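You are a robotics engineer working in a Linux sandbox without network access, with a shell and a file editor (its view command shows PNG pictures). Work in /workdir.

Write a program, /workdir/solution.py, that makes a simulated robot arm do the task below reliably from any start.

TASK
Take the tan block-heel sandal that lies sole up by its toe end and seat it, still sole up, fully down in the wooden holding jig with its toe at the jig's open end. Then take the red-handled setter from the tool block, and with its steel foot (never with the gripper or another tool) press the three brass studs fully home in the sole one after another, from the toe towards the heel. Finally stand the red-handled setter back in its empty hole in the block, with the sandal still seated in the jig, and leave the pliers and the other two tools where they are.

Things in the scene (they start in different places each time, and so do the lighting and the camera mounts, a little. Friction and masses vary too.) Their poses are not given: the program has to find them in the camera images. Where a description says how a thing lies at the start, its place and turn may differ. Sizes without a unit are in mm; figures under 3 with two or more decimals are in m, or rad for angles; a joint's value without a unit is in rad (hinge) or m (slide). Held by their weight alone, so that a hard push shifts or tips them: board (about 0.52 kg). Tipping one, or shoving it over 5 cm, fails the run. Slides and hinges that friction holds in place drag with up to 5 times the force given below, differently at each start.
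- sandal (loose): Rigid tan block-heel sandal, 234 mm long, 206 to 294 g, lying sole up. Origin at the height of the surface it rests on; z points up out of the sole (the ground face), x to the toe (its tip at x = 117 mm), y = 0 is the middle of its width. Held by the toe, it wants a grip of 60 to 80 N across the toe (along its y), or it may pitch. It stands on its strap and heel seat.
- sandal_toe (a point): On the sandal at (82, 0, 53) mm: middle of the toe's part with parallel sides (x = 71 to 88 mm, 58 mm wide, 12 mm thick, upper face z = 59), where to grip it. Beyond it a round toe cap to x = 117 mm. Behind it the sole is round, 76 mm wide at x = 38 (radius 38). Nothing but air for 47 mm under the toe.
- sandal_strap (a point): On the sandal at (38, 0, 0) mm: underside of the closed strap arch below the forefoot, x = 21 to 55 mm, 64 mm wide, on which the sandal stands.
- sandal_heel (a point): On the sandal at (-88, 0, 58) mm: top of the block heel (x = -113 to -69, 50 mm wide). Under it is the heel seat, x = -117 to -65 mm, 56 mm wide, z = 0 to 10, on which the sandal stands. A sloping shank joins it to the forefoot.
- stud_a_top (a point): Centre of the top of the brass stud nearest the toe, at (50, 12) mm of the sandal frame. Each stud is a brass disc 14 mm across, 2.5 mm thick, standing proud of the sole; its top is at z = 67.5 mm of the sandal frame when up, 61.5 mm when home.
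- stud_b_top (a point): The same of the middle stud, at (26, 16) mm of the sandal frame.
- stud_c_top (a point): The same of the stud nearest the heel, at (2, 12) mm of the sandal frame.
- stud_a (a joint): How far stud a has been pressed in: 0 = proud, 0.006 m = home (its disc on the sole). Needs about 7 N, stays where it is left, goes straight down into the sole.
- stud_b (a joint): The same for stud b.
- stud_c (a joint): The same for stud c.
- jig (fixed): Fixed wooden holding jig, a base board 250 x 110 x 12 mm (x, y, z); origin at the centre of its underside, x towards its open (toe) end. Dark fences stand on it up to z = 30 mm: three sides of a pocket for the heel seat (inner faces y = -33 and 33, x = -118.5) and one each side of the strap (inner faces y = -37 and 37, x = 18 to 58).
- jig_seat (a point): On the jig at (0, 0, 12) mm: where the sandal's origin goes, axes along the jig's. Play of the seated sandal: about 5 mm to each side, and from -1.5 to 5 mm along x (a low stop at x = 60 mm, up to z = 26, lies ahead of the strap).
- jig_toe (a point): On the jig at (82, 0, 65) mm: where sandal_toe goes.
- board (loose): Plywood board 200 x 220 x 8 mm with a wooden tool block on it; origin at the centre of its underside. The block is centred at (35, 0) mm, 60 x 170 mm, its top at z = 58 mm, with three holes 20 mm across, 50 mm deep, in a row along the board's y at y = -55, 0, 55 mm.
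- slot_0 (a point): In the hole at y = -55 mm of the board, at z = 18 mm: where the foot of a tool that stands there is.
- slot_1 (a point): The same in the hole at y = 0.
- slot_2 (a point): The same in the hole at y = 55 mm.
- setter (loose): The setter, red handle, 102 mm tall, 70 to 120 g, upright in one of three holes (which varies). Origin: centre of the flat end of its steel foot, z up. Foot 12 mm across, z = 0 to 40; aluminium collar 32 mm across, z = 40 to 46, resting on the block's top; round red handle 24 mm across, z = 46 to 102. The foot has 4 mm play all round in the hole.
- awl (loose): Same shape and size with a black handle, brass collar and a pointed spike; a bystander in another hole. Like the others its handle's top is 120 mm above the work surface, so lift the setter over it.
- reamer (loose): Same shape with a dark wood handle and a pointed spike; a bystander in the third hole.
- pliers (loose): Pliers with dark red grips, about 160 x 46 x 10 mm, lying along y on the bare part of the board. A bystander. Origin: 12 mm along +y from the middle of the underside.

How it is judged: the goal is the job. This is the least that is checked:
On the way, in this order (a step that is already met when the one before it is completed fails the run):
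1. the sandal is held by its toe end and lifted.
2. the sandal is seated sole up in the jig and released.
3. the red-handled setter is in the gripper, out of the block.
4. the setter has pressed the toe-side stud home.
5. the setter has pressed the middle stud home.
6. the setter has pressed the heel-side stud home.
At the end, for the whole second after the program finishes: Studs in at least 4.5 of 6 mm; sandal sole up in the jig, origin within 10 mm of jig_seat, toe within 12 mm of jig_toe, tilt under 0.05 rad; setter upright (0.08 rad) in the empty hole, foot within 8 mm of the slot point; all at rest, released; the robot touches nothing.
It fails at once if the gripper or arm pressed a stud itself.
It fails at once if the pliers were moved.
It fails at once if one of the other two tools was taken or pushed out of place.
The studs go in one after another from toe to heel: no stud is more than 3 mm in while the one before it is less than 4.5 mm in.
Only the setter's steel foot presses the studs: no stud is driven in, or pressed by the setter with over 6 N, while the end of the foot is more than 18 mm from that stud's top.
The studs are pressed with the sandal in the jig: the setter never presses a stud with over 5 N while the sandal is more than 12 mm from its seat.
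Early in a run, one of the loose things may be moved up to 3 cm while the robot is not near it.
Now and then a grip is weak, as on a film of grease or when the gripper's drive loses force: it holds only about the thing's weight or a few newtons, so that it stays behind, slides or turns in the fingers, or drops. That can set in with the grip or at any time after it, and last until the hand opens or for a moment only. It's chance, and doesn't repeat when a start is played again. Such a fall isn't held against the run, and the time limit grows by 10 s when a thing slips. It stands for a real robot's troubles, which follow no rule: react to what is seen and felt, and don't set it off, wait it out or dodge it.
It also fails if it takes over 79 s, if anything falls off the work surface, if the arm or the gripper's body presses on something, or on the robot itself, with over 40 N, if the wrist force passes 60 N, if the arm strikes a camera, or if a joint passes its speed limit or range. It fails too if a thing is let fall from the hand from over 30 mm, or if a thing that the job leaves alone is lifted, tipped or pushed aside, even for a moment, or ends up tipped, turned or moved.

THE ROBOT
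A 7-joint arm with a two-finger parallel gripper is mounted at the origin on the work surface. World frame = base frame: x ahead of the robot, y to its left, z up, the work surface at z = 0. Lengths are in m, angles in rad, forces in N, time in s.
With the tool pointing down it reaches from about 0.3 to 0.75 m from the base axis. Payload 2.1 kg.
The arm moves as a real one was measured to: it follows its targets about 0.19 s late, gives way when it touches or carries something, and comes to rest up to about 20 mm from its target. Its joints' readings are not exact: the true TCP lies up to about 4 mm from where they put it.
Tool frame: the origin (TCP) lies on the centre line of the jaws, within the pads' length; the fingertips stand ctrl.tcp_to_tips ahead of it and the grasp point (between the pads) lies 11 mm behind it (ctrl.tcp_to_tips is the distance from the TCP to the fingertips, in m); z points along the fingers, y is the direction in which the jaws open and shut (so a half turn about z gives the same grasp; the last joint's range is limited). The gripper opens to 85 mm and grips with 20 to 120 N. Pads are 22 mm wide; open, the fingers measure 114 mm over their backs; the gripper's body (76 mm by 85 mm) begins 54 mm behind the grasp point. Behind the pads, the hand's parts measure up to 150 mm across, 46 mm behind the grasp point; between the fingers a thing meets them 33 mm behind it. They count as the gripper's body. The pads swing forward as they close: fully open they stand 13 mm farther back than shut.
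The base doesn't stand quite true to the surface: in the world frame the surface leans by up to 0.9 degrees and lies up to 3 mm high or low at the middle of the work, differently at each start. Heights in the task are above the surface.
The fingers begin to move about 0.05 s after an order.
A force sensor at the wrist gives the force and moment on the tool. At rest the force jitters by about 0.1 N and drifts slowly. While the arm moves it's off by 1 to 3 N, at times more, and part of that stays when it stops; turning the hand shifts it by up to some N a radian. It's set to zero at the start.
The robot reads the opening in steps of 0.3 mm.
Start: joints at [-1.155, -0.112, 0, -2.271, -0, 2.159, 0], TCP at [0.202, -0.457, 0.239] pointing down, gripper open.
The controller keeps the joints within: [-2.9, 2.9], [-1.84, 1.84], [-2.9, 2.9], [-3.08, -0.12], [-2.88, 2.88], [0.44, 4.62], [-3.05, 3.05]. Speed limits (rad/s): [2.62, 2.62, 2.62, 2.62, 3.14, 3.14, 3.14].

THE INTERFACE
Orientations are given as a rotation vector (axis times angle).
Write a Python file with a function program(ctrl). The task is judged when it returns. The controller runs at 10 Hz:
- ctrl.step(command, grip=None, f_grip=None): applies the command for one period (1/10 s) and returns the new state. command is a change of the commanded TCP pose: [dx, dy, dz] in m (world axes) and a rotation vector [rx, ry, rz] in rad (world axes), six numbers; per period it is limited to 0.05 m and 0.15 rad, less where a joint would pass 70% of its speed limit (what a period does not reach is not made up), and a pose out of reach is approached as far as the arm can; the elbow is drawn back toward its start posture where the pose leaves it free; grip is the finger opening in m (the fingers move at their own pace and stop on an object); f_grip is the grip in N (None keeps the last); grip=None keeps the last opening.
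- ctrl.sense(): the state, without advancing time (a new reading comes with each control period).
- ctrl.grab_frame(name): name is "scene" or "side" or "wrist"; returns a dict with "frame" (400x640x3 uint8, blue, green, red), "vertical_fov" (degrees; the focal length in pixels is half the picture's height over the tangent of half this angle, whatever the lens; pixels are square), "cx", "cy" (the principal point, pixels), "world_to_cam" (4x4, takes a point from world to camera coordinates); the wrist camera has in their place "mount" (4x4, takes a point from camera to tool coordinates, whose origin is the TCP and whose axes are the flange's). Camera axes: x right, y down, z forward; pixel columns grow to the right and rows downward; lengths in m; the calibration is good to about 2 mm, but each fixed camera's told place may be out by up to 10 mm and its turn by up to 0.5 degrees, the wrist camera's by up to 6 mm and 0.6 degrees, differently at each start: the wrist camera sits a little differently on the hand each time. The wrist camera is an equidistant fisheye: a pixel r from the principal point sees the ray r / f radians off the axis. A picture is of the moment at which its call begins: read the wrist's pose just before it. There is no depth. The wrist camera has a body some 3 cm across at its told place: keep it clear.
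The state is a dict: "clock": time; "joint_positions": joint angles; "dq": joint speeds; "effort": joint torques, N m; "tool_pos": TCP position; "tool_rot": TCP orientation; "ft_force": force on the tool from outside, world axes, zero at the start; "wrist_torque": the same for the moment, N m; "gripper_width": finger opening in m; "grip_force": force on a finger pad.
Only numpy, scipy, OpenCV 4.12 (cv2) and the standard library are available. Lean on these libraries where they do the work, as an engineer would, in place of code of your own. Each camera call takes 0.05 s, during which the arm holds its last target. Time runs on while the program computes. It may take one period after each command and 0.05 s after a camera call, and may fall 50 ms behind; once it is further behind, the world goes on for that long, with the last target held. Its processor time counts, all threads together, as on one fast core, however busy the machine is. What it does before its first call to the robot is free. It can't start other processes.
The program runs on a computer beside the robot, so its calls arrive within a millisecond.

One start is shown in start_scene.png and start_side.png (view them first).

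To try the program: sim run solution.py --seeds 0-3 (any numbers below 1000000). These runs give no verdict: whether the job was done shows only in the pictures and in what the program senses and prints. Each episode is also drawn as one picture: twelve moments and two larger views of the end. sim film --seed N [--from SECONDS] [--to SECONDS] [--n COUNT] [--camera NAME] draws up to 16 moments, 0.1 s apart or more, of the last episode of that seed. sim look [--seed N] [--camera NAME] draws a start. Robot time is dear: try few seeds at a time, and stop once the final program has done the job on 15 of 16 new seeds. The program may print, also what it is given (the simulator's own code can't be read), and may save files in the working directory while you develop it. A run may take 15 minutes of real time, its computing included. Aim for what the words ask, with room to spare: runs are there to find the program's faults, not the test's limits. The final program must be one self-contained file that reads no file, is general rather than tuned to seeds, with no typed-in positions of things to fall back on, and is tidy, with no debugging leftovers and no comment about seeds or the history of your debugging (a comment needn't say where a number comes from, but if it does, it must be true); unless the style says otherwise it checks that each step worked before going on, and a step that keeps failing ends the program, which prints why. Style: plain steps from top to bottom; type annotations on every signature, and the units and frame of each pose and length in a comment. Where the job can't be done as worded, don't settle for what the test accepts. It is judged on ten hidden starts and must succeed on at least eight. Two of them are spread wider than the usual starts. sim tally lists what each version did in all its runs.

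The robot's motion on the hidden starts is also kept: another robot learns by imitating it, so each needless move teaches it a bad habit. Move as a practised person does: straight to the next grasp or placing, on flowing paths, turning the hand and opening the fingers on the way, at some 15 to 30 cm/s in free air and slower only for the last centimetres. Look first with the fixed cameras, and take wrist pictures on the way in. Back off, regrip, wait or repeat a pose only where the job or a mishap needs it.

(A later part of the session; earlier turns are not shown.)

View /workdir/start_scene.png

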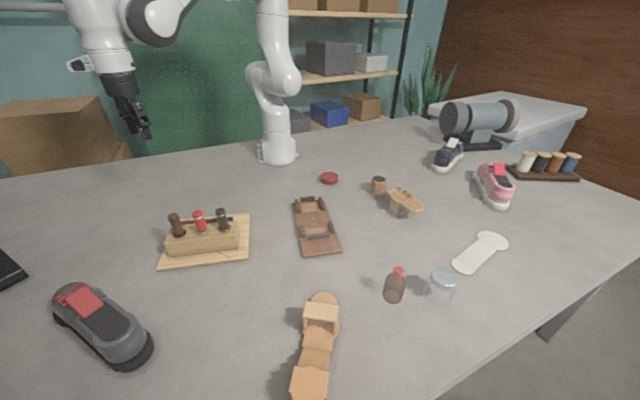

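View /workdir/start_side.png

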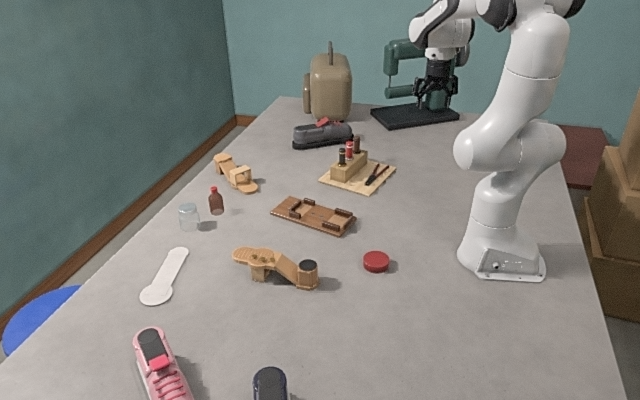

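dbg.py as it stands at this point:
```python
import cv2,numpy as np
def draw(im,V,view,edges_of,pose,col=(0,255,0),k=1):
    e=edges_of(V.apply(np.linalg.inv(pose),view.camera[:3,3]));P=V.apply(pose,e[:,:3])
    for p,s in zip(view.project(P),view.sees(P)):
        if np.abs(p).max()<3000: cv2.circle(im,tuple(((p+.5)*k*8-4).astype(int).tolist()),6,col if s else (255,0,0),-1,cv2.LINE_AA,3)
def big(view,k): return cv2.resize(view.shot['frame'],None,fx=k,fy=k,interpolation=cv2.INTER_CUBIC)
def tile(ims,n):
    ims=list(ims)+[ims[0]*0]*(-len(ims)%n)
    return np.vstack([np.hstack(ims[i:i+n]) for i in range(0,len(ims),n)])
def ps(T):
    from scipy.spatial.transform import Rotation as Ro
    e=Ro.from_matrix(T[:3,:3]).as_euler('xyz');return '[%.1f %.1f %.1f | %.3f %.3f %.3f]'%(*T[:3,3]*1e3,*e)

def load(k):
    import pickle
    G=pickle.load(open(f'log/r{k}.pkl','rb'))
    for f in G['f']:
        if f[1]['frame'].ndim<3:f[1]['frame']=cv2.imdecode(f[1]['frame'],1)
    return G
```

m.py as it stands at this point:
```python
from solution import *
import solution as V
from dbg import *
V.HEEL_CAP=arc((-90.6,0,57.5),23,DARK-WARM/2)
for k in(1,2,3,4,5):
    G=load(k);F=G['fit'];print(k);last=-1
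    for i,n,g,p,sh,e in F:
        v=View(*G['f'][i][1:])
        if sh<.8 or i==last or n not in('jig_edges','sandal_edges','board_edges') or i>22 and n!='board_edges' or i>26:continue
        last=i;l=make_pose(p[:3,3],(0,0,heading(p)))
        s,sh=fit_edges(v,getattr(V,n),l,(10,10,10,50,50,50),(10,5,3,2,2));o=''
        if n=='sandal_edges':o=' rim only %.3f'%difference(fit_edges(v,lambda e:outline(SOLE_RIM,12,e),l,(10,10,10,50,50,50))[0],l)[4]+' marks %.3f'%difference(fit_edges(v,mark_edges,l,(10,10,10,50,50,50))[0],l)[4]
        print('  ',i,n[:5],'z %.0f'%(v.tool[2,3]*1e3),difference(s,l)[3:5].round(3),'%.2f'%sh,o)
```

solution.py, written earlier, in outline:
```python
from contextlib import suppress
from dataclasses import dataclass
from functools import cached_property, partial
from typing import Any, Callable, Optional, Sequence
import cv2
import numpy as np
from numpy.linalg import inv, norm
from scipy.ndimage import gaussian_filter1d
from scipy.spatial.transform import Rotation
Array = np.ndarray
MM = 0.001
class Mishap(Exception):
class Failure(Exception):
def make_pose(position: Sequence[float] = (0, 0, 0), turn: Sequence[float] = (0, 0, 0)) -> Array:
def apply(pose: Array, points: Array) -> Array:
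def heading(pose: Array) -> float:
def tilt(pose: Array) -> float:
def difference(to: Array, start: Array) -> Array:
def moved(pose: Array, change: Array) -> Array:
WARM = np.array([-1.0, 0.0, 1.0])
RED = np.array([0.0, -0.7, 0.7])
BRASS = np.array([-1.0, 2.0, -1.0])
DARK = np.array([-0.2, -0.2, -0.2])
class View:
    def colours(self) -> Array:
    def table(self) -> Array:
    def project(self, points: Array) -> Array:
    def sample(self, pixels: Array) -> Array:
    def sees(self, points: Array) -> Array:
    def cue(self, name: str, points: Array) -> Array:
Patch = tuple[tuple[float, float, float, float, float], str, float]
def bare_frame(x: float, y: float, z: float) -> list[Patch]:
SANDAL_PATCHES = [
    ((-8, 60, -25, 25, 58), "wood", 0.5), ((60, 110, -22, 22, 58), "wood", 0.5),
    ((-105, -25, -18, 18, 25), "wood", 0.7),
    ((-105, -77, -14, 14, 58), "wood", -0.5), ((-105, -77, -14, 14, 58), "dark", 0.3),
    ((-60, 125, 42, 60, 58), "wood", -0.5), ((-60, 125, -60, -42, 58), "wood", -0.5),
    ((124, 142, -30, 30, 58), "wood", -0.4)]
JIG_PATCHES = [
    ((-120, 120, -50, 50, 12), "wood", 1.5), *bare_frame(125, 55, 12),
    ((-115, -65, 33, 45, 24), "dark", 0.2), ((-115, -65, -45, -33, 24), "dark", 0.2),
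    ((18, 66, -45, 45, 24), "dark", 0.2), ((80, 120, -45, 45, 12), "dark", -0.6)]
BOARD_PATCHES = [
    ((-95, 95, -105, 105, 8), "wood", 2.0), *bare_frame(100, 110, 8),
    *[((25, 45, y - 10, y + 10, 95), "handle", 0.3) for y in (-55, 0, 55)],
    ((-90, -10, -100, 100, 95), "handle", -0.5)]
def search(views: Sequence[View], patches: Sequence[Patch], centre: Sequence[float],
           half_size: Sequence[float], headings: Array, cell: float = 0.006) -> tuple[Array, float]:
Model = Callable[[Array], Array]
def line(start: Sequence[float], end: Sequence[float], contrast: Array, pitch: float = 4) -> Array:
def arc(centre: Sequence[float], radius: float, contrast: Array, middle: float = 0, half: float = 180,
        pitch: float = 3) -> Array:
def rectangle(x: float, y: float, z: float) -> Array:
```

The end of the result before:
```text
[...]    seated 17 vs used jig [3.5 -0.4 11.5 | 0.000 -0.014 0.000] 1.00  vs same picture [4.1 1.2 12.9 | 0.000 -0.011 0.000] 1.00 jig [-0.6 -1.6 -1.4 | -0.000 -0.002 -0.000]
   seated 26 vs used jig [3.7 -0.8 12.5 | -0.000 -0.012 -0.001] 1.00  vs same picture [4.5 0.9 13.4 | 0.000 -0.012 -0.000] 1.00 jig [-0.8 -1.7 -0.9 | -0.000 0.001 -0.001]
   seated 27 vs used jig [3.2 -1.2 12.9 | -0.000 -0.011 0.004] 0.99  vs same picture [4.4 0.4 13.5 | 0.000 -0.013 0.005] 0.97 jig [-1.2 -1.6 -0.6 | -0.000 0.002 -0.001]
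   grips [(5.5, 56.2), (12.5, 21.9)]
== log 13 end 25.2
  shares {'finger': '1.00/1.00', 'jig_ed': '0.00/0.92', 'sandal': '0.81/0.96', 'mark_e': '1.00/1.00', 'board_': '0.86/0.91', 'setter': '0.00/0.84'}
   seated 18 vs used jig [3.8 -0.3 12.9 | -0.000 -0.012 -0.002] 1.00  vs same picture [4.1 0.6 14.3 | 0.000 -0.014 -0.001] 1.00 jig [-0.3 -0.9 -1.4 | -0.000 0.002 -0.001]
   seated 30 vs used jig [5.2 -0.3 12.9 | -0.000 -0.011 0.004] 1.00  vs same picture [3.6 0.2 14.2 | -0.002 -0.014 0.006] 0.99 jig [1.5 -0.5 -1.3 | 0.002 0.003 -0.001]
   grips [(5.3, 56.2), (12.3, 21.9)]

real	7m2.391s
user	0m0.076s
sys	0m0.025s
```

```bash
cd /workdir; cat > m.py <<'E'
from solution import *
from dbg import *
for k in(2,3,5,6,8,9,10,11,12,13):
    G=load(k);F=G['fit'];S=G['s'];rel=[a for a,s in zip(S,S[1:]) if a['grip_force']>5>s['grip_force']][0]
    jig=[p for i,n,g,p,sh,e in F if n=='jig_edges' and G['f'][i][0]<rel['clock']][-1]
    H=[inv(G['f'][i][3])@p for i,n,g,p,sh,e in F if n=='sandal_edges' and G['f'][i][0]<rel['clock']][-1]
    i,p=[(i,p) for i,n,g,p,sh,e in F if n=='mark_edges' and G['f'][i][0]<rel['clock']][-1];Hm=inv(G['f'][i][3])@p
    T=make_pose(rel['tool_pos'],rel['tool_rot']);i,p=[(i,p) for i,n,g,p,sh,e in F if n=='mark_edges' and G['f'][i][0]>rel['clock']][0]
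    st=np.array([.026,0,.067]);f=lambda P:apply(inv(jig)@P,st)[0]*1e3-26
    print(k,'held',ps(inv(jig)@T@H),'marks',ps(inv(jig)@T@Hm),'after',ps(inv(jig)@p),'studx %.1f %.1f %.1f'%(f(T@H),f(T@Hm),f(p)),rel['ft_force'].round(1))
E
python3 m.py; python3 show.py 10 s 7.3 9.3; python3 show.py 7 s 4.9 8.6;python3 show.py 7 f 5 11; python3 show.py 10 f 9 12 | cut -c1-80
```

```text
2 held [3.1 0.5 12.3 | 0.001 -0.003 -0.003] marks [2.2 0.4 14.9 | 0.001 0.004 -0.002] after [4.9 -1.4 12.0 | 0.001 -0.032 -0.003] studx 2.9 2.4 2.7 [-1.7  1.2  3.8]
3 held [3.2 -1.4 11.4 | -0.003 -0.004 -0.002] marks [2.9 -1.4 14.1 | -0.003 -0.006 -0.001] after [5.0 -2.0 11.3 | 0.001 -0.027 -0.002] studx 2.9 2.4 3.2 [0.4 0.1 4.8]
5 held [3.0 0.8 11.1 | 0.003 -0.002 -0.000] marks [2.7 0.8 13.2 | 0.003 -0.005 -0.001] after [4.7 -0.4 11.6 | 0.000 -0.035 -0.005] studx 2.8 2.4 2.4 [-0.5  0.6  6.3]
6 held [1.8 0.8 13.6 | 0.004 0.000 0.002] marks [1.4 0.8 15.2 | 0.004 0.002 0.002] after [4.6 -0.6 13.2 | 0.000 -0.023 -0.003] studx 1.8 1.6 3.1 [-2.7  2.1 14.5]
8 held [3.3 -0.1 12.7 | -0.000 -0.002 -0.001] marks [3.2 -0.1 13.6 | -0.000 -0.003 -0.000] after [4.0 -0.8 12.7 | 0.001 -0.006 -0.009] studx 3.2 3.0 3.6 [0.2 0.7 3.5]
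9 held [2.6 -0.5 11.9 | -0.002 -0.001 0.001] marks [2.3 -0.4 13.0 | -0.002 0.000 -0.001] after [1.6 -1.9 12.7 | 0.000 0.000 -0.004] studx 2.5 2.3 1.6 [-3.4  1.3  5.1]
10 held [3.5 0.6 16.3 | -0.000 -0.003 0.003] marks [2.8 0.7 18.4 | -0.000 -0.000 0.002] after [0.8 -1.3 17.2 | -0.000 0.070 0.005] studx 3.3 2.8 5.4 [2.4 1.  3.5]
11 held [3.0 0.3 12.3 | 0.002 -0.001 0.000] marks [3.1 0.3 13.5 | 0.002 -0.007 0.001] after [4.5 -0.5 13.2 | 0.000 -0.019 -0.004] studx 3.0 2.6 3.2 [-2.2 -0.2  5.6]
12 held [2.5 0.5 12.6 | 0.001 -0.003 -0.001] marks [1.9 0.6 14.2 | 0.001 0.001 -0.003] after [3.5 -0.4 11.5 | 0.000 -0.014 0.000] studx 2.3 2.0 2.6 [-1.3  0.8  3.3]
13 held [2.3 0.3 12.6 | -0.002 0.000 0.001] marks [2.0 0.3 14.1 | -0.002 -0.001 0.001] after [3.8 -0.3 12.9 | -0.000 -0.012 -0.002] studx 2.3 1.9 3.0 [ 2.2 -1.1  5.6]
 7.36    554.0  121.1   94.5 |e  -2   2  -0   1   2  -7 |F   0.4  -2.2  -2.1 |M  0.07 -0.19  0.01 |56.2 83
 7.46    557.3  105.5   94.4 |e  -2   4  -0  -2   2  -3 |F   0.9  -0.8  -2.9 |M  0.08 -0.18  0.05 |56.2 83
 7.61    559.9   89.9   94.2 |e  -2   1  -0  -4   2   6 |F   0.5  -1.5  -2.1 |M  0.05 -0.19  0.02 |56.2 83
 7.71    560.7   86.3   94.1 |e  -2   0   1  -3   1   2 |F   0.7  -1.7  -1.9 |M  0.10 -0.15  0.04 |56.2 83
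 7.86    561.7   86.7   91.6 |e  -0   0   1   1  -1  -2 |F   0.4  -1.0  -1.8 |M  0.19 -0.17  0.01 |56.2 83
 7.96 Y  561.7   87.0   88.2 |e   1  -0   1   1  -1  -1 |F   0.2  -1.4  -1.8 |M  0.16 -0.16  0.02 |56.2 83
 8.06 Y  561.4   87.4   83.6 |e   0  -0   1   2   0  -1 |F   0.2  -0.8  -2.4 |M  0.17 -0.15  0.02 |56.2 83
 8.16 Y  561.3   87.8   78.5 |e   0   0   1   2   1  -1 |F   0.3   0.2  -1.9 |M  0.16 -0.15  0.03 |56.2 83
 8.26 Y  561.2   87.9   73.3 |e   0   0   1   2   1  -0 |F   0.3  -0.5  -1.5 |M  0.17 -0.15  0.03 |56.2 83
 8.36 Y  561.3   87.9   68.3 |e   0   0   1   1   1  -0 |F   0.8   0.1  -0.5 |M  0.20 -0.10 -0.02 |56.2 83
 8.46 Y  561.7   88.4   64.5 |e   1   1   2   2  -1   1 |F   1.5   0.5   0.5 |M  0.20  0.01 -0.09 |56.2 83
 8.56 Y  561.9   89.0   61.7 |e   1   1   4   2  -2   2 |F   1.7   0.5   1.7 |M  0.11  0.06 -0.03 |56.2 83
 8.66 Y  562.0   89.4   59.3 |e   1   2   7   1  -2   3 |F   2.4   1.0   3.5 |M  0.18  0.04 -0.08 |56.2 83
 8.76    561.8   89.5   56.6 |e   1   2  -3   1  -2   3 |F  -0.1  -0.6  -0.4 |M  0.04  0.08  0.00 |62.0 0
 8.86    561.5   87.8   55.8 |e   1   0  -3  -0  -0   1 |F   0.1  -0.8  -0.8 |M  0.01  0.08  0.02 |75.9 0
 8.96    562.9   86.7   58.9 |e   2  -1  -0  -1  -5  -1 |F   0.0  -1.0  -0.2 |M  0.01  0.03  0.01 |85.0 0
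 9.06    562.8   86.5   63.2 |e   2  -1   4  -1  -4  -2 |F   0.8  -1.1  -0.4 |M  0.04  0.08  0.03 |85.0 0
 9.16    561.6   86.5   68.0 |e   1  -1   5   0  -0  -4 |F   0.6  -0.6  -0.1 |M  0.04  0.06  0.01 |85.0 0
 9.26    561.1   86.6   75.5 |e   0  -1   4   2   1  -3 |F   0.4  -1.5  -1.0 |M  0.04  0.05  0.03 |85.0 0
 4.90    658.1  158.8   43.2 |e   1  -3  -0  -4   1  -2 |F  -1.1   0.3  -0.3 |M  0.02  0.05 -0.03 |65.9 0
 5.00    659.3  159.1   43.8 |e   2  -2   0  -8  -4  -2 |F  -1.7  -0.9   0.3 |M -0.18  0.25  0.12 |56.2 82
 5.15    658.8  160.4   43.7 |e   1  -1  -0  -6  -2  -3 |F  -0.2  -1.3   0.2 |M -0.41 -0.12  0.11 |56.0 83
 5.25    658.6  160.8   44.1 |e   1  -1  -1   1  -0  -2 |F  -1.2  -0.7  -1.8 |M -0.19  0.01  0.07 |56.0 83
 5.35    658.5  161.5   47.2 |e   1   0  -4   7   1  -0 |F  -0.7   0.2  -3.5 |M -0.09 -0.14 -0.03 |56.0 83
 5.45    658.6  161.6   56.4 |e   1   0  -6   6   1  -1 |F  -0.4  -0.1  -2.7 |M -0.11 -0.13 -0.01 |56.0 83
 5.60    658.6  162.0   77.0 |e   1   1  -3   3  -2  -0 |F  -0.7   0.3  -0.7 |M -0.06 -0.16 -0.02 |56.0 83
 5.70    657.4  161.1   87.4 |e   1   1  -3   3  -4   2 |F  -1.2   1.7  -0.7 |M  0.04 -0.15 -0.05 |56.0 83
 5.80    654.4  154.6   92.1 |e  -0   1  -2   0  -5   8 |F  -1.5   1.3  -0.9 |M  0.06 -0.19 -0.03 |56.0 83
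 5.95    645.9  133.9   93.1 |e  -3  -3  -2  -6   3  10 |F  -0.8   1.0  -1.6 |M -0.05 -0.17 -0.03 |56.0 83
 6.05    640.6  118.3   93.6 |e  -1   2  -1  -3   3  -5 |F  -0.9   1.2  -1.3 |M  0.10 -0.21 -0.05 |56.0 83
 6.15    633.5   96.7   94.2 |e   1   5  -1  -0   1   1 |F  -1.3   1.7  -2.4 |M  0.11 -0.20 -0.05 |56.0 83
 6.30    619.9   53.5   95.2 |e  -1  -5   0  -3   2  10 |F  -1.6  -1.5  -1.8 |M -0.21 -0.14 -0.01 |56.0 83
 6.40    612.1   31.5   96.2 |e  -0  -2   1  -5   1 -10 |F  -2.5  -0.6  -1.8 |M -0.18 -0.14 -0.02 |56.0 83
 6.50    605.4   17.1   96.6 |e   0   4   2  -0   2  -5 |F  -1.7  -0.4  -4.6 |M -0.21 -0.52 -0.01 |56.0 83
 6.65 Y  599.1    1.3   95.6 |e   1   8   1   5   0  -4 |F  -2.6  -0.5  -2.5 |M -0.04 -0.12 -0.04 |56.0 84
 6.75 Y  595.9   -8.1   94.5 |e   1   8  -0   2   2  -7 |F  -1.7   0.7  -2.4 |M -0.02 -0.12 -0.04 |56.0 84
 6.85 Y  595.6  -13.5   93.2 |e   2   7  -0   7  -4 -19 |F  -0.0   5.4  -0.3 |M  1.95 -0.37 -1.13 |56.0 84
 6.95 Y  596.1  -13.8   92.0 |e   3   7   2  10  -9 -23 |F   0.5   5.2   1.4 |M  1.63 -0.35 -0.93 |56.0 84
 7.05 Y  596.4  -13.8   90.0 |e   3   7   5  11 -11 -21 |F   0.9   6.7   2.7 |M  2.08 -0.42 -1.18 |56.0 84
 7.15 Y  596.1  -13.7   86.3 |e   3   7   8  11  -9 -21 |F   1.2   6.7   2.8 |M  2.29 -0.28 -1.30 |56.0 84
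 7.25 Y  595.3  -13.5   80.3 |e   2   7  10  11  -5 -21 |F   1.3   7.7   2.5 |M  2.42 -0.25 -1.41 |56.0 84
 7.35 Y  594.2  -13.3   73.0 |e   1   7  11  11  -1 -21 |F   0.8   7.8   3.6 |M  2.47 -0.15 -1.44 |56.0 84
 7.45 Y  594.4  -13.4   65.8 |e   1   7  11  12  -2 -21 |F   3.6   8.4   5.4 |M  2.63 -0.49 -1.55 |56.0 84
 7.55 Y  596.1  -14.1   61.0 |e   3   7  14  11  -9  -8 |F   2.6   8.2   6.1 |M  2.54 -0.60 -0.50 |56.0 84
 7.65 Y  596.7  -13.9   58.7 |e   4   7  17  10 -11  10 |F   2.1  10.0  12.5 |M  2.83 -0.32 -0.52 |56.0 84
 7.75    595.7  -15.1   57.5 |e   3   6  -1   6  -8  12 |F   2.1   3.1   1.3 |M  0.68 -0.73 -0.15 |61.8 1
 7.85    593.8  -23.1   56.2 |e   1  -2  -2  -1  -3   4 |F  -0.2   1.3   0.0 |M  0.35 -0.29 -0.12 |75.6 1
 7.95    592.5  -30.6   58.2 |e  -1 -10  -0  -6   1   3 |F  -0.4   1.2   0.7 |M  0.75 -0.24 -0.13 |85.0 2
 8.05    592.0  -31.1   62.4 |e  -1 -10   3  -8   3   7 |F  -1.4  -0.2  -1.0 |M  0.10  0.02 -0.06 |85.0 0
 8.15    590.5  -29.2   67.5 |e  -2  -8   5  -9   8  10 |F  -2.0   0.5  -0.6 |M  0.17  0.04 -0.06 |85.0 0
 8.25    590.2  -27.7   76.0 |e  -3  -7   3  -9   9  11 |F  -0.7   0.5  -2.5 |M  0.07  0.04 -0.03 |85.0 0
 8.35    590.1  -27.9   90.5 |e  -3  -7   1  -9   7   7 |F  -1.5  -0.9  -0.2 |M  0.03  0.06 -0.03 |85.0 0
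 8.45    590.4  -27.2  111.2 |e  -3  -7   0  -8   6   5 |F  -2.2  -0.3  -0.6 |M -0.04  0.09 -0.04 |85.0 0
 8.55    592.6  -22.2  135.5 |e  -2  -5   0  -7   3   9 |F  -2.0  -1.0   1.5 |M -0.07  0.10 -0.03 |85.0 0
9  5.00 sandal_e [590.6 205.9 -1.3 | -0.012 -0.008 -0.604] 0.94 hand [-83.9 -0.6 43.9 | -0.000 -0.008 0.007]
10  5.45 sandal_e [590.5 208.3 10.4 | -0.004 -0.017 -0.603] 0.96 hand [-82.7 -0.6 45.7 | -0.001 0.013 0.007]
11  5.80 sandal_e [585.3 198.9 45.4 | -0.006 -0.024 -0.573] 0.95 hand [-82.5 -0.6 45.9 | -0.001 0.015 0.007]
12  6.15 sandal_e [556.6 129.1 49.8 | -0.012 0.002 -0.405] 0.87 hand [-82.9 -0.5 45.4 | -0.002 0.010 0.006]
13  6.50 mark_edg [523.2 32.3 46.2 | -0.005 -0.016 -0.190] 0.86 hand [-82.7 0.0 52.0 | -0.001 0.035 0.005]
14  9.35 sandal_e [556.6 129.1 -1.4 | 0.000 0.000 -0.405] 0.00 hand [-78.2 -1.4 189.3 | -0.000 0.002 0.009]
14  9.35 sandal_e [556.6 129.1 10.6 | 0.000 0.000 -0.405] 0.00 hand [-78.2 -1.4 177.3 | -0.000 0.002 0.009]
14  9.35 sandal_e [556.6 129.1 16.6 | 0.000 0.110 -0.405] 0.00 hand [-78.2 -1.4 171.3 | -0.000 -0.108 0.009]
14  9.35 sandal_e [556.6 129.1 20.6 | 0.000 -0.110 -0.405] 0.00 hand [-78.2 -1.4 167.3 | -0.000 0.112 0.009]
14  9.35 sandal_e [513.5 -5.4 12.0 | -0.023 0.002 -0.122] 0.86 hand [-66.1 139.4 175.8 | -0.023 -0.001 -0.274]
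14  9.35 sandal_e [513.5 -5.4 12.1 | -0.022 0.002 -0.122] 0.86 hand [-66.1 139.4 175.7 | -0.023 -0.000 -0.274]
14  9.35 sandal_e [513.5 -5.4 12.1 | -0.022 0.003 -0.122] 0.86 hand [-66.1 139.4 175.7 | -0.023 -0.001 -0.274]
14  9.35 sandal_e [513.5 -5.4 12.1 | -0.022 0.002 -0.122] 0.87 hand [-66.1 139.3 175.7 | -0.023 -0.000 -0.274]
14  9.35 sandal_e [513.4 -5.5 12.0 | -0.023 0.003 -0.122] 0.86 hand [-66.1 139.4 175.8 | -0.024 -0.001 -0.274]
14  9.35 sandal_e [513.5 -5.5 12.0 | -0.023 0.002 -0.122] 0.86 hand [-66.1 139.4 175.8 | -0.024 -0.001 -0.274]
14  9.35 sandal_e [513.4 -5.4 12.1 | -0.023 0.003 -0.122] 0.86 hand [-66.1 139.4 175.8 | -0.024 -0.001 -0.274]
14  9.35 sandal_e [513.5 -5.4 12.1 | -0.023 0.002 -0.122] 0.87 hand [-66.1 139.4 175.7 | -0.024 -0.000 -0.274]
14  9.35 jig_edge [511.8 -0.5 -1.4 | -0.002 0.003 -0.121] 0.95 hand [-69.4 135.5 189.3 | -0.002 -0.001 -0.275]
18  9.76 mark_edg [495.6 39.3 15.1 | -0.002 0.073 0.621] 1.00 hand [-74.9 -4.9 1
19 10.91 sandal_e [495.3 37.4 14.7 | -0.017 0.098 0.620] 0.82 hand [-81.8 1.2 17
19 10.91 sandal_e [495.3 37.4 14.8 | -0.017 0.099 0.620] 0.82 hand [-81.8 1.2 17
19 10.91 sandal_e [495.3 37.3 14.9 | -0.018 0.099 0.620] 0.82 hand [-81.9 1.2 17
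19 10.91 sandal_e [495.3 37.4 14.8 | -0.017 0.099 0.620] 0.82 hand [-81.8 1.2 17
19 10.91 sandal_e [495.3 37.4 14.7 | -0.017 0.098 0.620] 0.82 hand [-81.8 1.2 17
19 10.91 sandal_e [495.3 37.4 14.8 | -0.017 0.099 0.620] 0.82 hand [-81.8 1.2 17
19 10.91 sandal_e [495.3 37.3 14.9 | -0.018 0.099 0.620] 0.82 hand [-81.9 1.3 17
19 10.91 sandal_e [495.3 37.4 14.8 | -0.017 0.099 0.620] 0.82 hand [-81.8 1.2 17
19 10.91 sandal_e [495.3 37.4 14.7 | -0.017 0.098 0.620] 0.82 hand [-81.8 1.2 17
19 10.91 sandal_e [495.3 37.4 14.8 | -0.017 0.099 0.620] 0.82 hand [-81.8 1.2 17
19 10.91 sandal_e [495.3 37.3 14.9 | -0.018 0.099 0.620] 0.82 hand [-81.9 1.2 17
19 10.91 sandal_e [495.3 37.4 14.8 | -0.017 0.099 0.620] 0.82 hand [-81.8 1.2 17
19 10.91 jig_edge [496.9 39.1 -1.9 | -0.001 0.004 0.616] 1.00 hand [-79.4 0.7 19
20 11.12 sandal_e [495.3 37.4 14.8 | -0.018 0.099 0.620] 0.82 hand [-82.8 0.2 17
21 11.47 sandal_e [495.2 37.1 15.1 | -0.018 0.099 0.621] 0.80 hand [-69.7 1.9 16
22 11.82 sandal_e [494.6 38.0 15.8 | -0.018 0.102 0.621] 0.78 hand [-74.1 -1.6 1
22 11.82 sandal_e [498.8 42.7 12.3 | -0.001 0.001 0.610] 0.53 hand [-67.7 -3.0 1
```

```bash
cd /workdir && cat -n solution.py | sed -n 1,470p
```

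```bash
cd /workdir && cat -n solution.py | sed -n 470,920p
```

```bash
cd /workdir && cat wrap.py show.py summ.py ed.py; sim tally
```

```text
     1	"""Seats a sandal in its jig, presses its three studs home with the setter and puts the setter back.
     2	
     3	The fixed cameras find the things roughly; on the way in, the wrist camera fits their edges.
     4	The hand follows smooth, overlapping strokes, and every touch-down is felt with the wrist sensor.
     5	Lengths are in m, angles in rad, forces in N and times in s, unless a comment says mm or pixels.
     6	"""
     7	from contextlib import suppress
     8	from dataclasses import dataclass
     9	from functools import cached_property, partial
    10	from typing import Any, Callable, Optional, Sequence
    11	
    12	import cv2
    13	import numpy as np
    14	from numpy.linalg import inv, norm
    15	from scipy.ndimage import gaussian_filter1d
    16	from scipy.spatial.transform import Rotation
    17	
    18	Array = np.ndarray
    19	MM = 0.001
    20	
    21	
    22	class Mishap(Exception):
    23	    """A step went wrong, and may be tried again."""
    24	
    25	
    26	class Failure(Exception):
    27	    """The job cannot go on."""
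    28	
    29	
    30	# ------------------------------------------------------------------------------------ poses
    31	# A pose is a 4x4 matrix (m) that takes a point from a thing's own frame to the world frame,
    32	# unless its comment names another frame.
    33	
    34	
    35	def make_pose(position: Sequence[float] = (0, 0, 0), turn: Sequence[float] = (0, 0, 0)) -> Array:
    36	    """Pose from a position (m) and a rotation vector (rad)."""
    37	    pose = np.eye(4)
    38	    pose[:3, :3] = Rotation.from_rotvec(turn).as_matrix()
    39	    pose[:3, 3] = position
    40	    return pose
    41	
    42	
    43	def apply(pose: Array, points: Array) -> Array:
    44	    """Points (m, ... x 3) taken through a pose."""
    45	    return points @ pose[:3, :3].T + pose[:3, 3]
    46	
    47	
    48	def heading(pose: Array) -> float:
    49	    """Direction of a pose's x axis about z (rad)."""
    50	    return float(np.arctan2(pose[1, 0], pose[0, 0]))
    51	
    52	
    53	def tilt(pose: Array) -> float:
    54	    """Angle (rad) by which a pose's z axis leans."""
    55	    return float(np.arccos(min(1.0, pose[2, 2])))
    56	
    57	
    58	def difference(to: Array, start: Array) -> Array:
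    59	    """Shift (m) and rotation vector (rad) from one pose to another, in their parent frame's axes."""
    60	    return np.r_[to[:3, 3] - start[:3, 3], Rotation.from_matrix(to[:3, :3] @ start[:3, :3].T).as_rotvec()]
    61	
    62	
    63	def moved(pose: Array, change: Array) -> Array:
    64	    """A pose after a shift (m) and a turn about its origin (rad), both in world axes."""
    65	    result = make_pose(turn=change[3:]) @ pose
    66	    result[:3, 3] = pose[:3, 3] + change[:3]
    67	    return result
    68	
    69	
    70	# ------------------------------------------------------------------------------------ pictures
    71	# Colour contrasts, as weights on blue, green and red.
    72	WARM = np.array([-1.0, 0.0, 1.0])
    73	RED = np.array([0.0, -0.7, 0.7])
    74	BRASS = np.array([-1.0, 2.0, -1.0])
    75	DARK = np.array([-0.2, -0.2, -0.2])
    76	
    77	
    78	@dataclass
    79	class View:
    80	    """One picture and where it was taken from."""
    81	    shot: dict                       # as grab_frame returns it
    82	    camera: Array                    # pose of the camera
    83	    tool: Optional[Array] = None     # pose of the TCP, if the hand may hide things
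    84	    opening: float = 0.0             # finger opening (m)
    85	
    86	    @cached_property
    87	    def colours(self) -> Array:
    88	        """The picture, smoothed, and lifted a little so that black has no hue."""
    89	        return cv2.GaussianBlur(self.shot["frame"].astype(np.float32), (0, 0), 0.8) + 12
    90	
    91	    @cached_property
    92	    def table(self) -> Array:
    93	        """Colour of the work surface, which fills most of the picture's middle."""
    94	        return np.median(self.colours[140:300:4, 60:580:4], axis=(0, 1))
    95	
    96	    def project(self, points: Array) -> Array:
    97	        """Pixels of world points (m)."""
    98	        local = apply(inv(self.camera), points)
    99	        focal = len(self.shot["frame"]) / 2 / np.tan(np.radians(self.shot["vertical_fov"]) / 2)
   100	        off_axis = np.hypot(local[..., 0], local[..., 1]) + 1e-9
   101	        angle = np.arctan2(off_axis, local[..., 2])
   102	        radius = focal * (angle if "mount" in self.shot else np.tan(angle))
   103	        return local[..., :2] * (radius / off_axis)[..., None] + (self.shot["cx"], self.shot["cy"])
   104	
   105	    def sample(self, pixels: Array) -> Array:
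   106	        """Colours at a 2D array of pixels."""
   107	        return cv2.remap(self.colours, pixels.astype(np.float32), None, cv2.INTER_LINEAR,
   108	                         borderMode=cv2.BORDER_REPLICATE)
   109	
   110	    def sees(self, points: Array) -> Array:
   111	        """Which world points (m) are in the picture and not behind the hand."""
   112	        pixels = self.project(points)
   113	        seen = np.all((pixels > 4) & (pixels < np.array(self.colours.shape[1::-1]) - 5), axis=-1)
   114	        if self.tool is not None:
   115	            eye = apply(inv(self.tool), self.camera[:3, 3])         # m, tool frame, as all below
   116	            rays = apply(inv(self.tool), points) - eye
   117	            tips = 0.010 - 0.013 * (self.opening / 0.085) ** 3      # z of the fingertips, with a margin
   118	            for side in (-0.011, 0.011):                            # x of the pads' sides
   119	                reach = (side - eye[0]) / np.maximum(rays[..., 0], 1e-6)
   120	                hit = eye + reach[..., None] * rays
   121	                finger = (hit[..., 2] < tips) & (np.abs(hit[..., 1]) > self.opening / 2 - 0.001)
   122	                palm = (side > 0) & (hit[..., 2] < -0.044)
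   123	                seen &= ~((reach < 1.05) & (finger | palm))
   124	        return seen
   125	
   126	    def cue(self, name: str, points: Array) -> Array:
   127	        """How much (0 to 1) a 2D array of world points (m) looks like wood, dark, red or a handle."""
   128	        colour = np.log(self.sample(self.project(points)) / self.table)
   129	        wood, dark, red = colour @ WARM / 0.2 - 0.3, colour @ DARK / 0.3 - 0.4, colour @ RED / 0.25 - 1.3
   130	        return np.clip({"wood": wood, "dark": dark, "red": red, "handle": np.maximum(dark, red)}[name], 0, 1)
   131	
   132	
   133	# ------------------------------------------------------------------------------------ rough search
   134	# A patch is a level rectangle (x0, x1, y0, y1, z: mm, thing's frame), a cue and its weight in the score.
   135	Patch = tuple[tuple[float, float, float, float, float], str, float]
   136	
   137	
   138	def bare_frame(x: float, y: float, z: float) -> list[Patch]:
   139	    """Patches of bare table just outside a rectangle with half sizes x and y at height z (mm)."""
   140	    sides = [(x + 8, x + 25, -y, y), (-x - 25, -x - 8, -y, y), (-x, x, y + 8, y + 25), (-x, x, -y - 25, -y - 8)]
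   141	    return [((*side, z), "wood", -0.375) for side in sides]
   142	
   143	
   144	SANDAL_PATCHES = [
   145	    ((-8, 60, -25, 25, 58), "wood", 0.5), ((60, 110, -22, 22, 58), "wood", 0.5),
   146	    ((-105, -25, -18, 18, 25), "wood", 0.7),
   147	    ((-105, -77, -14, 14, 58), "wood", -0.5), ((-105, -77, -14, 14, 58), "dark", 0.3),
   148	    ((-60, 125, 42, 60, 58), "wood", -0.5), ((-60, 125, -60, -42, 58), "wood", -0.5),
   149	    ((124, 142, -30, 30, 58), "wood", -0.4)]
   150	JIG_PATCHES = [
   151	    ((-120, 120, -50, 50, 12), "wood", 1.5), *bare_frame(125, 55, 12),
   152	    ((-115, -65, 33, 45, 24), "dark", 0.2), ((-115, -65, -45, -33, 24), "dark", 0.2),
   153	    ((18, 66, -45, 45, 24), "dark", 0.2), ((80, 120, -45, 45, 12), "dark", -0.6)]
   154	BOARD_PATCHES = [
   155	    ((-95, 95, -105, 105, 8), "wood", 2.0), *bare_frame(100, 110, 8),
   156	    *[((25, 45, y - 10, y + 10, 95), "handle", 0.3) for y in (-55, 0, 55)],
   157	    ((-90, -10, -100, 100, 95), "handle", -0.5)]
   158	
   159	
   160	def search(views: Sequence[View], patches: Sequence[Patch], centre: Sequence[float],
   161	           half_size: Sequence[float], headings: Array, cell: float = 0.006) -> tuple[Array, float]:
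   162	    """Best level pose, and its score, in a world rectangle (m) at its centre's height, on a grid of cells (m)."""
   163	    rim = round(0.19 / cell)                            # half size of the template (cells)
   164	    ticks = np.arange(-rim, rim + 1) * cell / MM        # mm, thing's frame
   165	    xs, ys = (middle + cell * np.arange(-round(half / cell) - rim, round(half / cell) + rim + 1)
   166	              for middle, half in zip(centre, half_size))
   167	    maps, templates = [], []
   168	    for height, cue in sorted({(area[4], cue) for area, cue, _ in patches}):
   169	        points = np.stack(np.broadcast_arrays(xs, ys[:, None], centre[2] + height * MM), axis=-1)
   170	        maps.append(np.mean([view.cue(cue, points) for view in views], axis=0).astype(np.float32))
   171	        templates.append(np.zeros((len(ticks), len(ticks)), np.float32))
   172	        for (x0, x1, y0, y1, z), name, weight in patches:
   173	            if (z, name) == (height, cue):
   174	                inside = np.outer((ticks >= y0) & (ticks <= y1), (ticks >= x0) & (ticks <= x1))
   175	                templates[-1] += weight * inside / inside.sum()
   176	    seen, template = cv2.merge(maps), cv2.merge(templates)
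   177	    found = []
   178	    for angle in headings:
   179	        turn = cv2.getRotationMatrix2D((rim, rim), -np.degrees(angle), 1)
   180	        scores = cv2.matchTemplate(seen, cv2.warpAffine(template, turn, template.shape[:2]), cv2.TM_CCORR)
   181	        _, score, _, (column, row) = cv2.minMaxLoc(scores)
   182	        found.append((make_pose((xs[column + rim], ys[row + rim], centre[2]), (0, 0, angle)), score))
   183	    return max(found, key=lambda match: match[1])
   184	
   185	
   186	# ------------------------------------------------------------------------------------ edge models
   187	# An edge is a row of nine numbers in the thing's frame: a point (m), the edge's direction (the
   188	# camera sees the thing on its left) and the contrast in which the thing stands out.
   189	# A model gives the edges that show from an eye (m, thing's frame). The builders take mm.
   190	Model = Callable[[Array], Array]
   191	
   192	
   193	def line(start: Sequence[float], end: Sequence[float], contrast: Array, pitch: float = 4) -> Array:
   194	    """Edges along a straight line."""
   195	    span = np.subtract(end, start)
   196	    count = round(norm(span) / pitch)
   197	    points = start + np.outer((np.arange(count) + 0.5) / count, span)
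   198	    return np.hstack([points * MM, np.tile([*span / norm(span), *contrast], (count, 1))])
   199	
   200	
   201	def arc(centre: Sequence[float], radius: float, contrast: Array, middle: float = 0, half: float = 180,
   202	        pitch: float = 3) -> Array:
   203	    """Edges along a level arc that runs half degrees to either side of middle."""
   204	    count = round(np.radians(2 * half) * radius / pitch)
   205	    angles = np.radians(np.linspace(middle - half, middle + half, 2 * count + 1)[1::2])
   206	    out = np.column_stack([np.cos(angles), np.sin(angles), np.zeros(count)])
   207	    return np.hstack([(centre + radius * out) * MM, np.cross([0, 0, 1], out), np.tile(contrast, (count, 1))])
   208	
   209	
   210	def rectangle(x: float, y: float, z: float) -> Array:
   211	    """Edges round a level wooden rectangle with half sizes x and y at height z."""
   212	    corners = [(-x, -y, z), (x, -y, z), (x, y, z), (-x, y, z)]
   213	    return np.vstack([line(corners[i - 1], corners[i], WARM, 5) for i in range(4)])
   214	
   215	
   216	def outline(rim: Array, thickness: float, eye: Array) -> Array:
   217	    """A slab's top rim; where a shaded side faces the eye, the edge seems to lie halfway down it."""
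   218	    facing = np.sum(np.cross(rim[:, 3:6], [0, 0, 1]) * (eye - rim[:, :3]), axis=1) > 0
   219	    return rim - np.outer(facing, np.eye(9)[2]) * thickness * MM / 2
   220	
   221	
   222	STUDS = np.array([(50, 12, 67.5), (26, 16, 67.5), (2, 12, 67.5)])    # tops when proud (mm, sandal frame)
   223	STUD_TRAVEL = 0.006
   224	SOLE_RIM = np.vstack([
   225	    arc((88, 0, 59), 29, WARM, 0, 90), arc((38, 0, 59), 38, WARM, 90, 35), arc((38, 0, 59), 38, WARM, -90, 35),
   226	    line((88, 29, 59), (66, 29, 59), WARM), line((66, -29, 59), (88, -29, 59), WARM),
   227	    line((10, 28.5, 59), (-12, 28.5, 59), WARM), line((-12, -28.5, 59), (10, -28.5, 59), WARM)])
   228	HEEL_CAP = arc((-90.3, 0, 57), 23, DARK - WARM / 2)
   229	STUD_RIMS = [arc(stud, 6.8, BRASS, pitch=2) for stud in STUDS]
   230	JIG_RIM, BOARD_RIM = rectangle(125, 55, 12), rectangle(100, 110, 8)
   231	
   232	
   233	def finger_edges(eye: Array) -> Array:
   234	    """The tips of the fully open pads, in the tool frame."""
   235	    return np.vstack([
   236	        line((8, 42.6, -6), (-6, 42.6, -6), DARK, 1), line((-6, -42.6, -6), (8, -42.6, -6), DARK, 1),
   237	        line((10, 42.6, -22), (10, 42.6, -9), DARK, 1), line((10, -42.6, -9), (10, -42.6, -22), DARK, 1),
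   238	        line((-10, 43.5, -6), (-10, 47, -6), 2 * DARK, 0.4), line((-10, -47, -6), (-10, -43.5, -6), 2 * DARK, 0.4)])
   239	
   240	
   241	def mark_edges(eye: Array, pressed: int = 0) -> Array:
   242	    """The sandal's heel cap and studs, which show against the jig too."""
   243	    return np.vstack([HEEL_CAP] + [rim - np.eye(9)[2] * STUD_TRAVEL * (number < pressed)
   244	                                   for number, rim in enumerate(STUD_RIMS)])
   245	
   246	
   247	def sandal_edges(eye: Array) -> Array:
   248	    """The sandal against the table."""
   249	    return np.vstack([outline(SOLE_RIM, 12, eye), mark_edges(eye)])
   250	
   251	
   252	def jig_edges(eye: Array, sandal: Optional[Array] = None) -> Array:
   253	    """The jig's base, without what the sandal (pose in the jig's frame) hides."""
   254	    edges = outline(JIG_RIM, 12, eye)
   255	    if sandal is None:
   256	        return edges
   257	    start, ends = apply(inv(sandal), eye), apply(inv(sandal), edges[:, :3])
   258	    x, y, _ = (start + (ends - start) * (0.057 - start[2]) / (ends[:, 2:] - start[2])).T / MM   # on the sole
   259	    return edges[(np.hypot(x - 38, y) > 41) & (np.hypot(np.maximum(x - 88, 0), y) > 32)]
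   260	
   261	
   262	def board_edges(eye: Array) -> Array:
   263	    """The tool board's plywood."""
   264	    return outline(BOARD_RIM, 8, eye)
   265	
   266	
   267	def setter_edges(eye: Array) -> Array:
   268	    """The ends of the setter's red handle, the pale ring round it, and the collar."""
   269	    near = np.degrees(np.arctan2(eye[1], eye[0]))
   270	    return np.vstack([
   271	        arc((0, 0, 100), 11.3, RED, near + 180, 80, 1.2), arc((0, 0, 91), 11.5, RED, near, 50, 1.5),
   272	        arc((0, 0, 85), 11.5, -RED, near, 50, 1.5), arc((0, 0, 48), 11.5, RED, near, 50, 1.2),
   273	        arc((0, 0, 43), 16, -WARM, near, 70, 1.5)])
   274	
   275	
   276	def find_edges(view: View, pixels: Array, outward: Array, contrasts: Array, reach: int) -> tuple[Array, Array]:
   277	    """How far outward (pixels) from each pixel its contrast falls most, and how clearly (0 to 1)."""
   278	    offsets = np.arange(-reach - 5, reach + 6)
   279	    colours = view.sample(pixels[:, None] + offsets[:, None] * outward[:, None])
   280	    profile = np.einsum("nkc,nc->nk", colours, contrasts) / colours.mean(axis=(1, 2))[:, None]
   281	    fall = -gaussian_filter1d(profile, 1.3, order=1, mode="nearest")
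   282	    best = fall[:, 5:-5].argmax(axis=1) + 5
   283	    before, peak, after = (fall[np.arange(len(fall)), best + shift] for shift in (-1, 0, 1))
   284	    crest = peak >= np.maximum(before, after)
   285	    miss = offsets[best] + crest * (after - before) / (2 * np.maximum(2 * peak - before - after, 1e-9))
   286	    return miss, crest * np.clip(peak / 0.01 - 0.8, 0, 1)
   287	
   288	
   289	def fit_edges(view: View, model: Model, guess: Array, spread: Sequence[float],
   290	              reaches: Sequence[int] = (10, 5, 3, 2)) -> tuple[Array, float]:
   291	    """The pose that lays a model's edges on the picture's, and the share of them that it finds.
   292	
   293	    spread is how far the guess may be off along (mm) and about (mrad) its own axes;
   294	    reaches are the distances (pixels) searched across the edges, pass by pass.
   295	    """
   296	    stiffness = 1 / np.square(np.array(spread) * MM)
   297	    pose, change, share = guess, np.zeros(6), 0.0
   298	    for reach in reaches:
   299	        edges = model(apply(inv(pose), view.camera[:3, 3]))
   300	        edges = edges[view.sees(apply(pose, edges[:, :3]))]
   301	        if len(edges) < 20:
   302	            return guess, 0.0
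   303	        points = edges[:, :3]
   304	        pixels = view.project(apply(pose, points))
   305	        along = view.project(apply(pose, points + MM * edges[:, 3:6])) - pixels
   306	        outward = along[:, ::-1] * (-1, 1) / norm(along, axis=1, keepdims=True)
   307	        miss, strength = find_edges(view, pixels, outward, edges[:, 6:], reach)
   308	        nudged = [guess @ make_pose(*(change + nudge).reshape(2, 3)) for nudge in 1e-4 * np.eye(6)]
   309	        slopes = np.column_stack([np.sum((view.project(apply(other, points)) - pixels) * outward, axis=1) / 1e-4
   310	                                  for other in nudged])
   311	        step = np.zeros(6)
   312	        for scale in np.geomspace(reach, max(0.7, reach / 4), 5):       # reweighted to shed outliers
   313	            weighted = slopes.T * strength / (1 + ((miss - slopes @ step) / scale) ** 2) ** 2
   314	            step = np.linalg.solve(weighted @ slopes + np.diag(stiffness), weighted @ miss - stiffness * change)
   315	        change += step
   316	        pose = guess @ make_pose(*change.reshape(2, 3))
   317	        share = float(np.mean(strength * (np.abs(miss - slopes @ step) < 1.3)))
   318	    return pose, share
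   319	
   320	
   321	def locate(view: View, patches: Sequence[Patch], model: Model, guess: Array) -> Optional[Array]:
   322	    """Pose of a thing that lies within about 5 cm of a guess, or None if it does not show."""
   323	    spread = (10, 10, 5, 6, 6, 100)
   324	    pose, share = fit_edges(view, model, guess, spread)
   325	    if share < 0.8:
   326	        rough, _ = search([view], patches, guess[:3, 3], (0.048, 0.048), heading(guess) + np.linspace(-0.3, 0.3, 7))
   327	        pose, share = max((pose, share), fit_edges(view, model, rough, spread), key=lambda fit: fit[1])
   328	    return pose if share > 0.5 else None
   329	
   330	
   331	# ------------------------------------------------------------------------------------ the arm
   332	# A place is [x, y, z (m), tilt about x, tilt about y, heading (rad)] of the downward TCP in the world.
   333	DOWN = make_pose(turn=(np.pi, 0, 0))
   334	HEIGHT, LEVEL, ALL = np.eye(6)[2], 1 - np.eye(6)[2], np.ones(6)     # parts of a place
   335	SPEED, TURN_SPEED = 0.28, 1.1                                       # in free air (m/s, rad/s)
   336	RAMP = 0.6                                                          # time a long stroke takes to speed up or stop
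   337	LINKS = [(0, 0.333, 0), (0, 0, -1), (0, 0.316, 1), (0.0825, 0, 1), (-0.0825, 0.384, -1),
   338	         (0, 0, 1), (0.088, 0.107, 1)]                              # DH table: a, d (m), alpha (quarter turns)
   339	# The servo's springs and dampers, at the flange and in the joints, and the joints' friction (SI units).
   340	FLANGE_SPRINGS, JOINT_SPRINGS = np.diag([370] * 3 + [14] * 3), np.diag([37, 25, 58, 21, 36, 22, 10])
   341	FLANGE_DAMPERS, JOINT_DAMPERS = np.diag([33] * 3 + [1.9] * 3), np.diag([4.9, 6.2, 5.1, 4.9, 2.9, 2, 1.15])
   342	FRICTION = np.array([0.62, 0.77, 0.41, 0.61, 0.75, 0.46, 0.31])
   343	
   344	
   345	def place_of(pose: Array) -> Array:
   346	    """Place of a TCP pose, with the heading that keeps the last joint within half a turn of zero."""
   347	    bearing = np.arctan2(pose[1, 3], pose[0, 3])
   348	    turn = bearing + (heading(pose) - bearing + np.pi) % (2 * np.pi) - np.pi
   349	    lean = difference(pose, make_pose(turn=(0, 0, turn)) @ DOWN)[3:5]
   350	    return np.r_[pose[:3, 3], lean, turn]
   351	
   352	
   353	def pose_of(place: Array) -> Array:
   354	    """TCP pose of a place."""
   355	    return make_pose(place[:3], (place[3], place[4], 0)) @ make_pose(turn=(0, 0, place[5])) @ DOWN
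   356	
   357	
   358	def jacobians(joints: Array, tcp: Array) -> tuple[Array, Array]:
   359	    """World Jacobians of the flange and of the TCP, which is at tcp (m, world)."""
   360	    frames = [np.eye(4)]
   361	    for (a, d, alpha), angle in zip(LINKS, joints):
   362	        link = make_pose((a, 0, 0), (alpha * np.pi / 2, 0, 0)) @ make_pose((0, 0, d), (0, 0, angle))
   363	        frames.append(frames[-1] @ link)
   364	    axes, origins = np.array(frames)[1:, :3, 2], np.array(frames)[1:, :3, 3]
   365	    flange, tool = (np.hstack([np.cross(axes, point - origins), axes]).T for point in (origins[-1], tcp))
   366	    return flange, tool
   367	
   368	
   369	def progress(time: float, duration: float) -> float:
   370	    """Share of a stroke that is done after a time: a smooth start, a steady middle and a smooth end."""
   371	    ramp = min(RAMP, duration / 2)
   372	    since = np.array([time, time - duration + ramp]) / ramp
   373	    rising = np.clip(since, 0, 1)
   374	    area = rising ** 3 - rising ** 4 / 2 + np.maximum(since - 1, 0)
   375	    return float((area[0] - area[1]) * ramp / (duration - ramp))
   376	
   377	
   378	class Arm:
   379	    """Leads the hand along a path that is the sum of smooth, overlapping strokes."""
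   380	
   381	    def __init__(self, ctrl: Any) -> None:
   382	        self.ctrl = ctrl
   383	        self.state = ctrl.sense()
   384	        self.time = 0.0                         # along the path
   385	        self.goal = place_of(self.tool)         # place at which the path ends
   386	        self.strokes: list[tuple[float, float, Array]] = []     # start, duration, change of place
   387	        self.commanded = self.tool              # TCP pose last sent
   388	        self.trim = np.zeros(6)                 # summed tracking error (m, rad; world axes)
   389	        self.mount_fix = np.eye(4)              # correction of the wrist camera's pose, tool frame
   390	        self.opening, self.squeeze = 0.085, 40.0    # order to the fingers (m, N)
   391	        self.held_width = 0.0                   # finger opening on the thing held, else 0
   392	        self.needed_force = 0.0                 # least grip that the thing held needs
   393	
   394	    @property
   395	    def tool(self) -> Array:
   396	        """Pose of the TCP."""
   397	        return make_pose(self.state["tool_pos"], self.state["tool_rot"])
   398	
   399	    @property
   400	    def height(self) -> float:
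   401	        """World z of the TCP."""
   402	        return float(self.state["tool_pos"][2])
   403	
   404	    @property
   405	    def time_left(self) -> float:
   406	        """Time until the path ends."""
   407	        return max([start + duration - self.time for start, duration, _ in self.strokes], default=0.0)
   408	
   409	    def path(self, ahead: float) -> Array:
   410	        """Place on the path some time from now."""
   411	        return self.goal - sum((1 - progress(self.time + ahead - start, duration)) * change
   412	                               for start, duration, change in self.strokes)
   413	
   414	    def stroke(self, place: Array, parts: Array = ALL, delay: float = 0.0, speed: float = SPEED,
   415	               duration: Optional[float] = None) -> float:
   416	        """Adds a stroke that makes the path end at a place; returns its delay plus its duration."""
   417	        change = (place - self.goal) * parts
   418	        if duration is None:
   419	            steady = max(norm(change[:3]) / speed, norm(change[3:]) / TURN_SPEED)
   420	            duration = max(0.4, steady + min(RAMP, 0.2 + steady))
   421	        self.strokes.append((self.time + 0.12 + max(delay, 0.0), duration, change))
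   422	        self.goal = self.goal + change
   423	        return max(delay, 0.0) + duration
   424	
   425	    def brake(self) -> None:
   426	        """Gives up the path and comes smoothly to rest."""
   427	        velocity = (self.path(0.05) - self.path(-0.05)) / 0.1
   428	        self.goal, self.strokes = self.path(0) + 0.2 * velocity, [(self.time - 0.4, 0.8, 0.4 * velocity)]
   429	
   430	    def ease_off(self) -> None:
   431	        """Gives up the path and stops pushing down."""
   432	        self.goal, self.strokes = self.path(0), []
   433	        self.goal[2] = self.height
   434	
   435	    def tick(self, yielding: bool = False) -> None:
   436	        """One control period. A yielding hand stays springy in z and pushes straight down."""
   437	        flange, jacobian = jacobians(self.state["joint_positions"], self.state["tool_pos"])
   438	        give = jacobian @ inv(flange.T @ FLANGE_SPRINGS @ flange + JOINT_SPRINGS)   # TCP motion per joint torque
   439	        to_joints = np.linalg.pinv(jacobian)
   440	        error = difference(pose_of(self.path(0)), self.tool)
   441	        speed_error = (self.path(0.05) - self.path(-0.05)) / 0.1 - jacobian @ self.state["dq"]
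   442	        offset = np.zeros(6)
   443	        if yielding:
   444	            sag = give @ jacobian[2]
   445	            offset = error[2] * sag / sag[2] * LEVEL
   446	            error, speed_error = error * LEVEL, speed_error * LEVEL
   447	        before, target, after = (self.path(ahead) for ahead in (0.07, 0.17, 0.27))
   448	        speeds = to_joints @ (after - before) / 0.2
   449	        drag = ((flange.T @ FLANGE_DAMPERS @ flange + JOINT_DAMPERS) @ speeds
   450	                + FRICTION * np.tanh((speeds + 2.5 * to_joints @ error) / 0.018))
   451	        inertia = 1.4 * (after - 2 * target + before) * (1, 1, 1, 0.3, 0.3, 0.3)
   452	        self.trim = np.clip(self.trim + 0.21 * error, -0.04, 0.04)
   453	        offset += give @ drag + inertia + 0.33 * error + 0.08 * speed_error + self.trim
   454	
   455	        command = difference(moved(pose_of(target), offset), self.commanded)
   456	        command /= max(1, norm(command[:3]) / 0.049, norm(command[3:]) / 0.148)
   457	        self.commanded = moved(self.commanded, command)
   458	        clock = self.state["clock"]
   459	        self.state = self.ctrl.step(command, grip=self.opening, f_grip=self.squeeze)
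   460	        self.time += 0.1 + 0.55 * min(0.05, self.state["clock"] - clock - 0.1)  # a picture holds the path back a bit
   461	        self.strokes = [stroke for stroke in self.strokes if stroke[0] + stroke[1] > self.time]
   462	        if self.state["gripper_width"] < self.held_width - 0.005:
   463	            self.let_go(self.held_width + 0.028)
   464	            raise Mishap("it slipped out of the fingers")
   465	        if self.state["grip_force"] < self.needed_force:
   466	            self.needed_force = 0.0
   467	            raise Mishap("the grip went weak")
   468	
   469	    def run(self, seconds: float) -> None:
   470	        """Follows the path for a time."""
```

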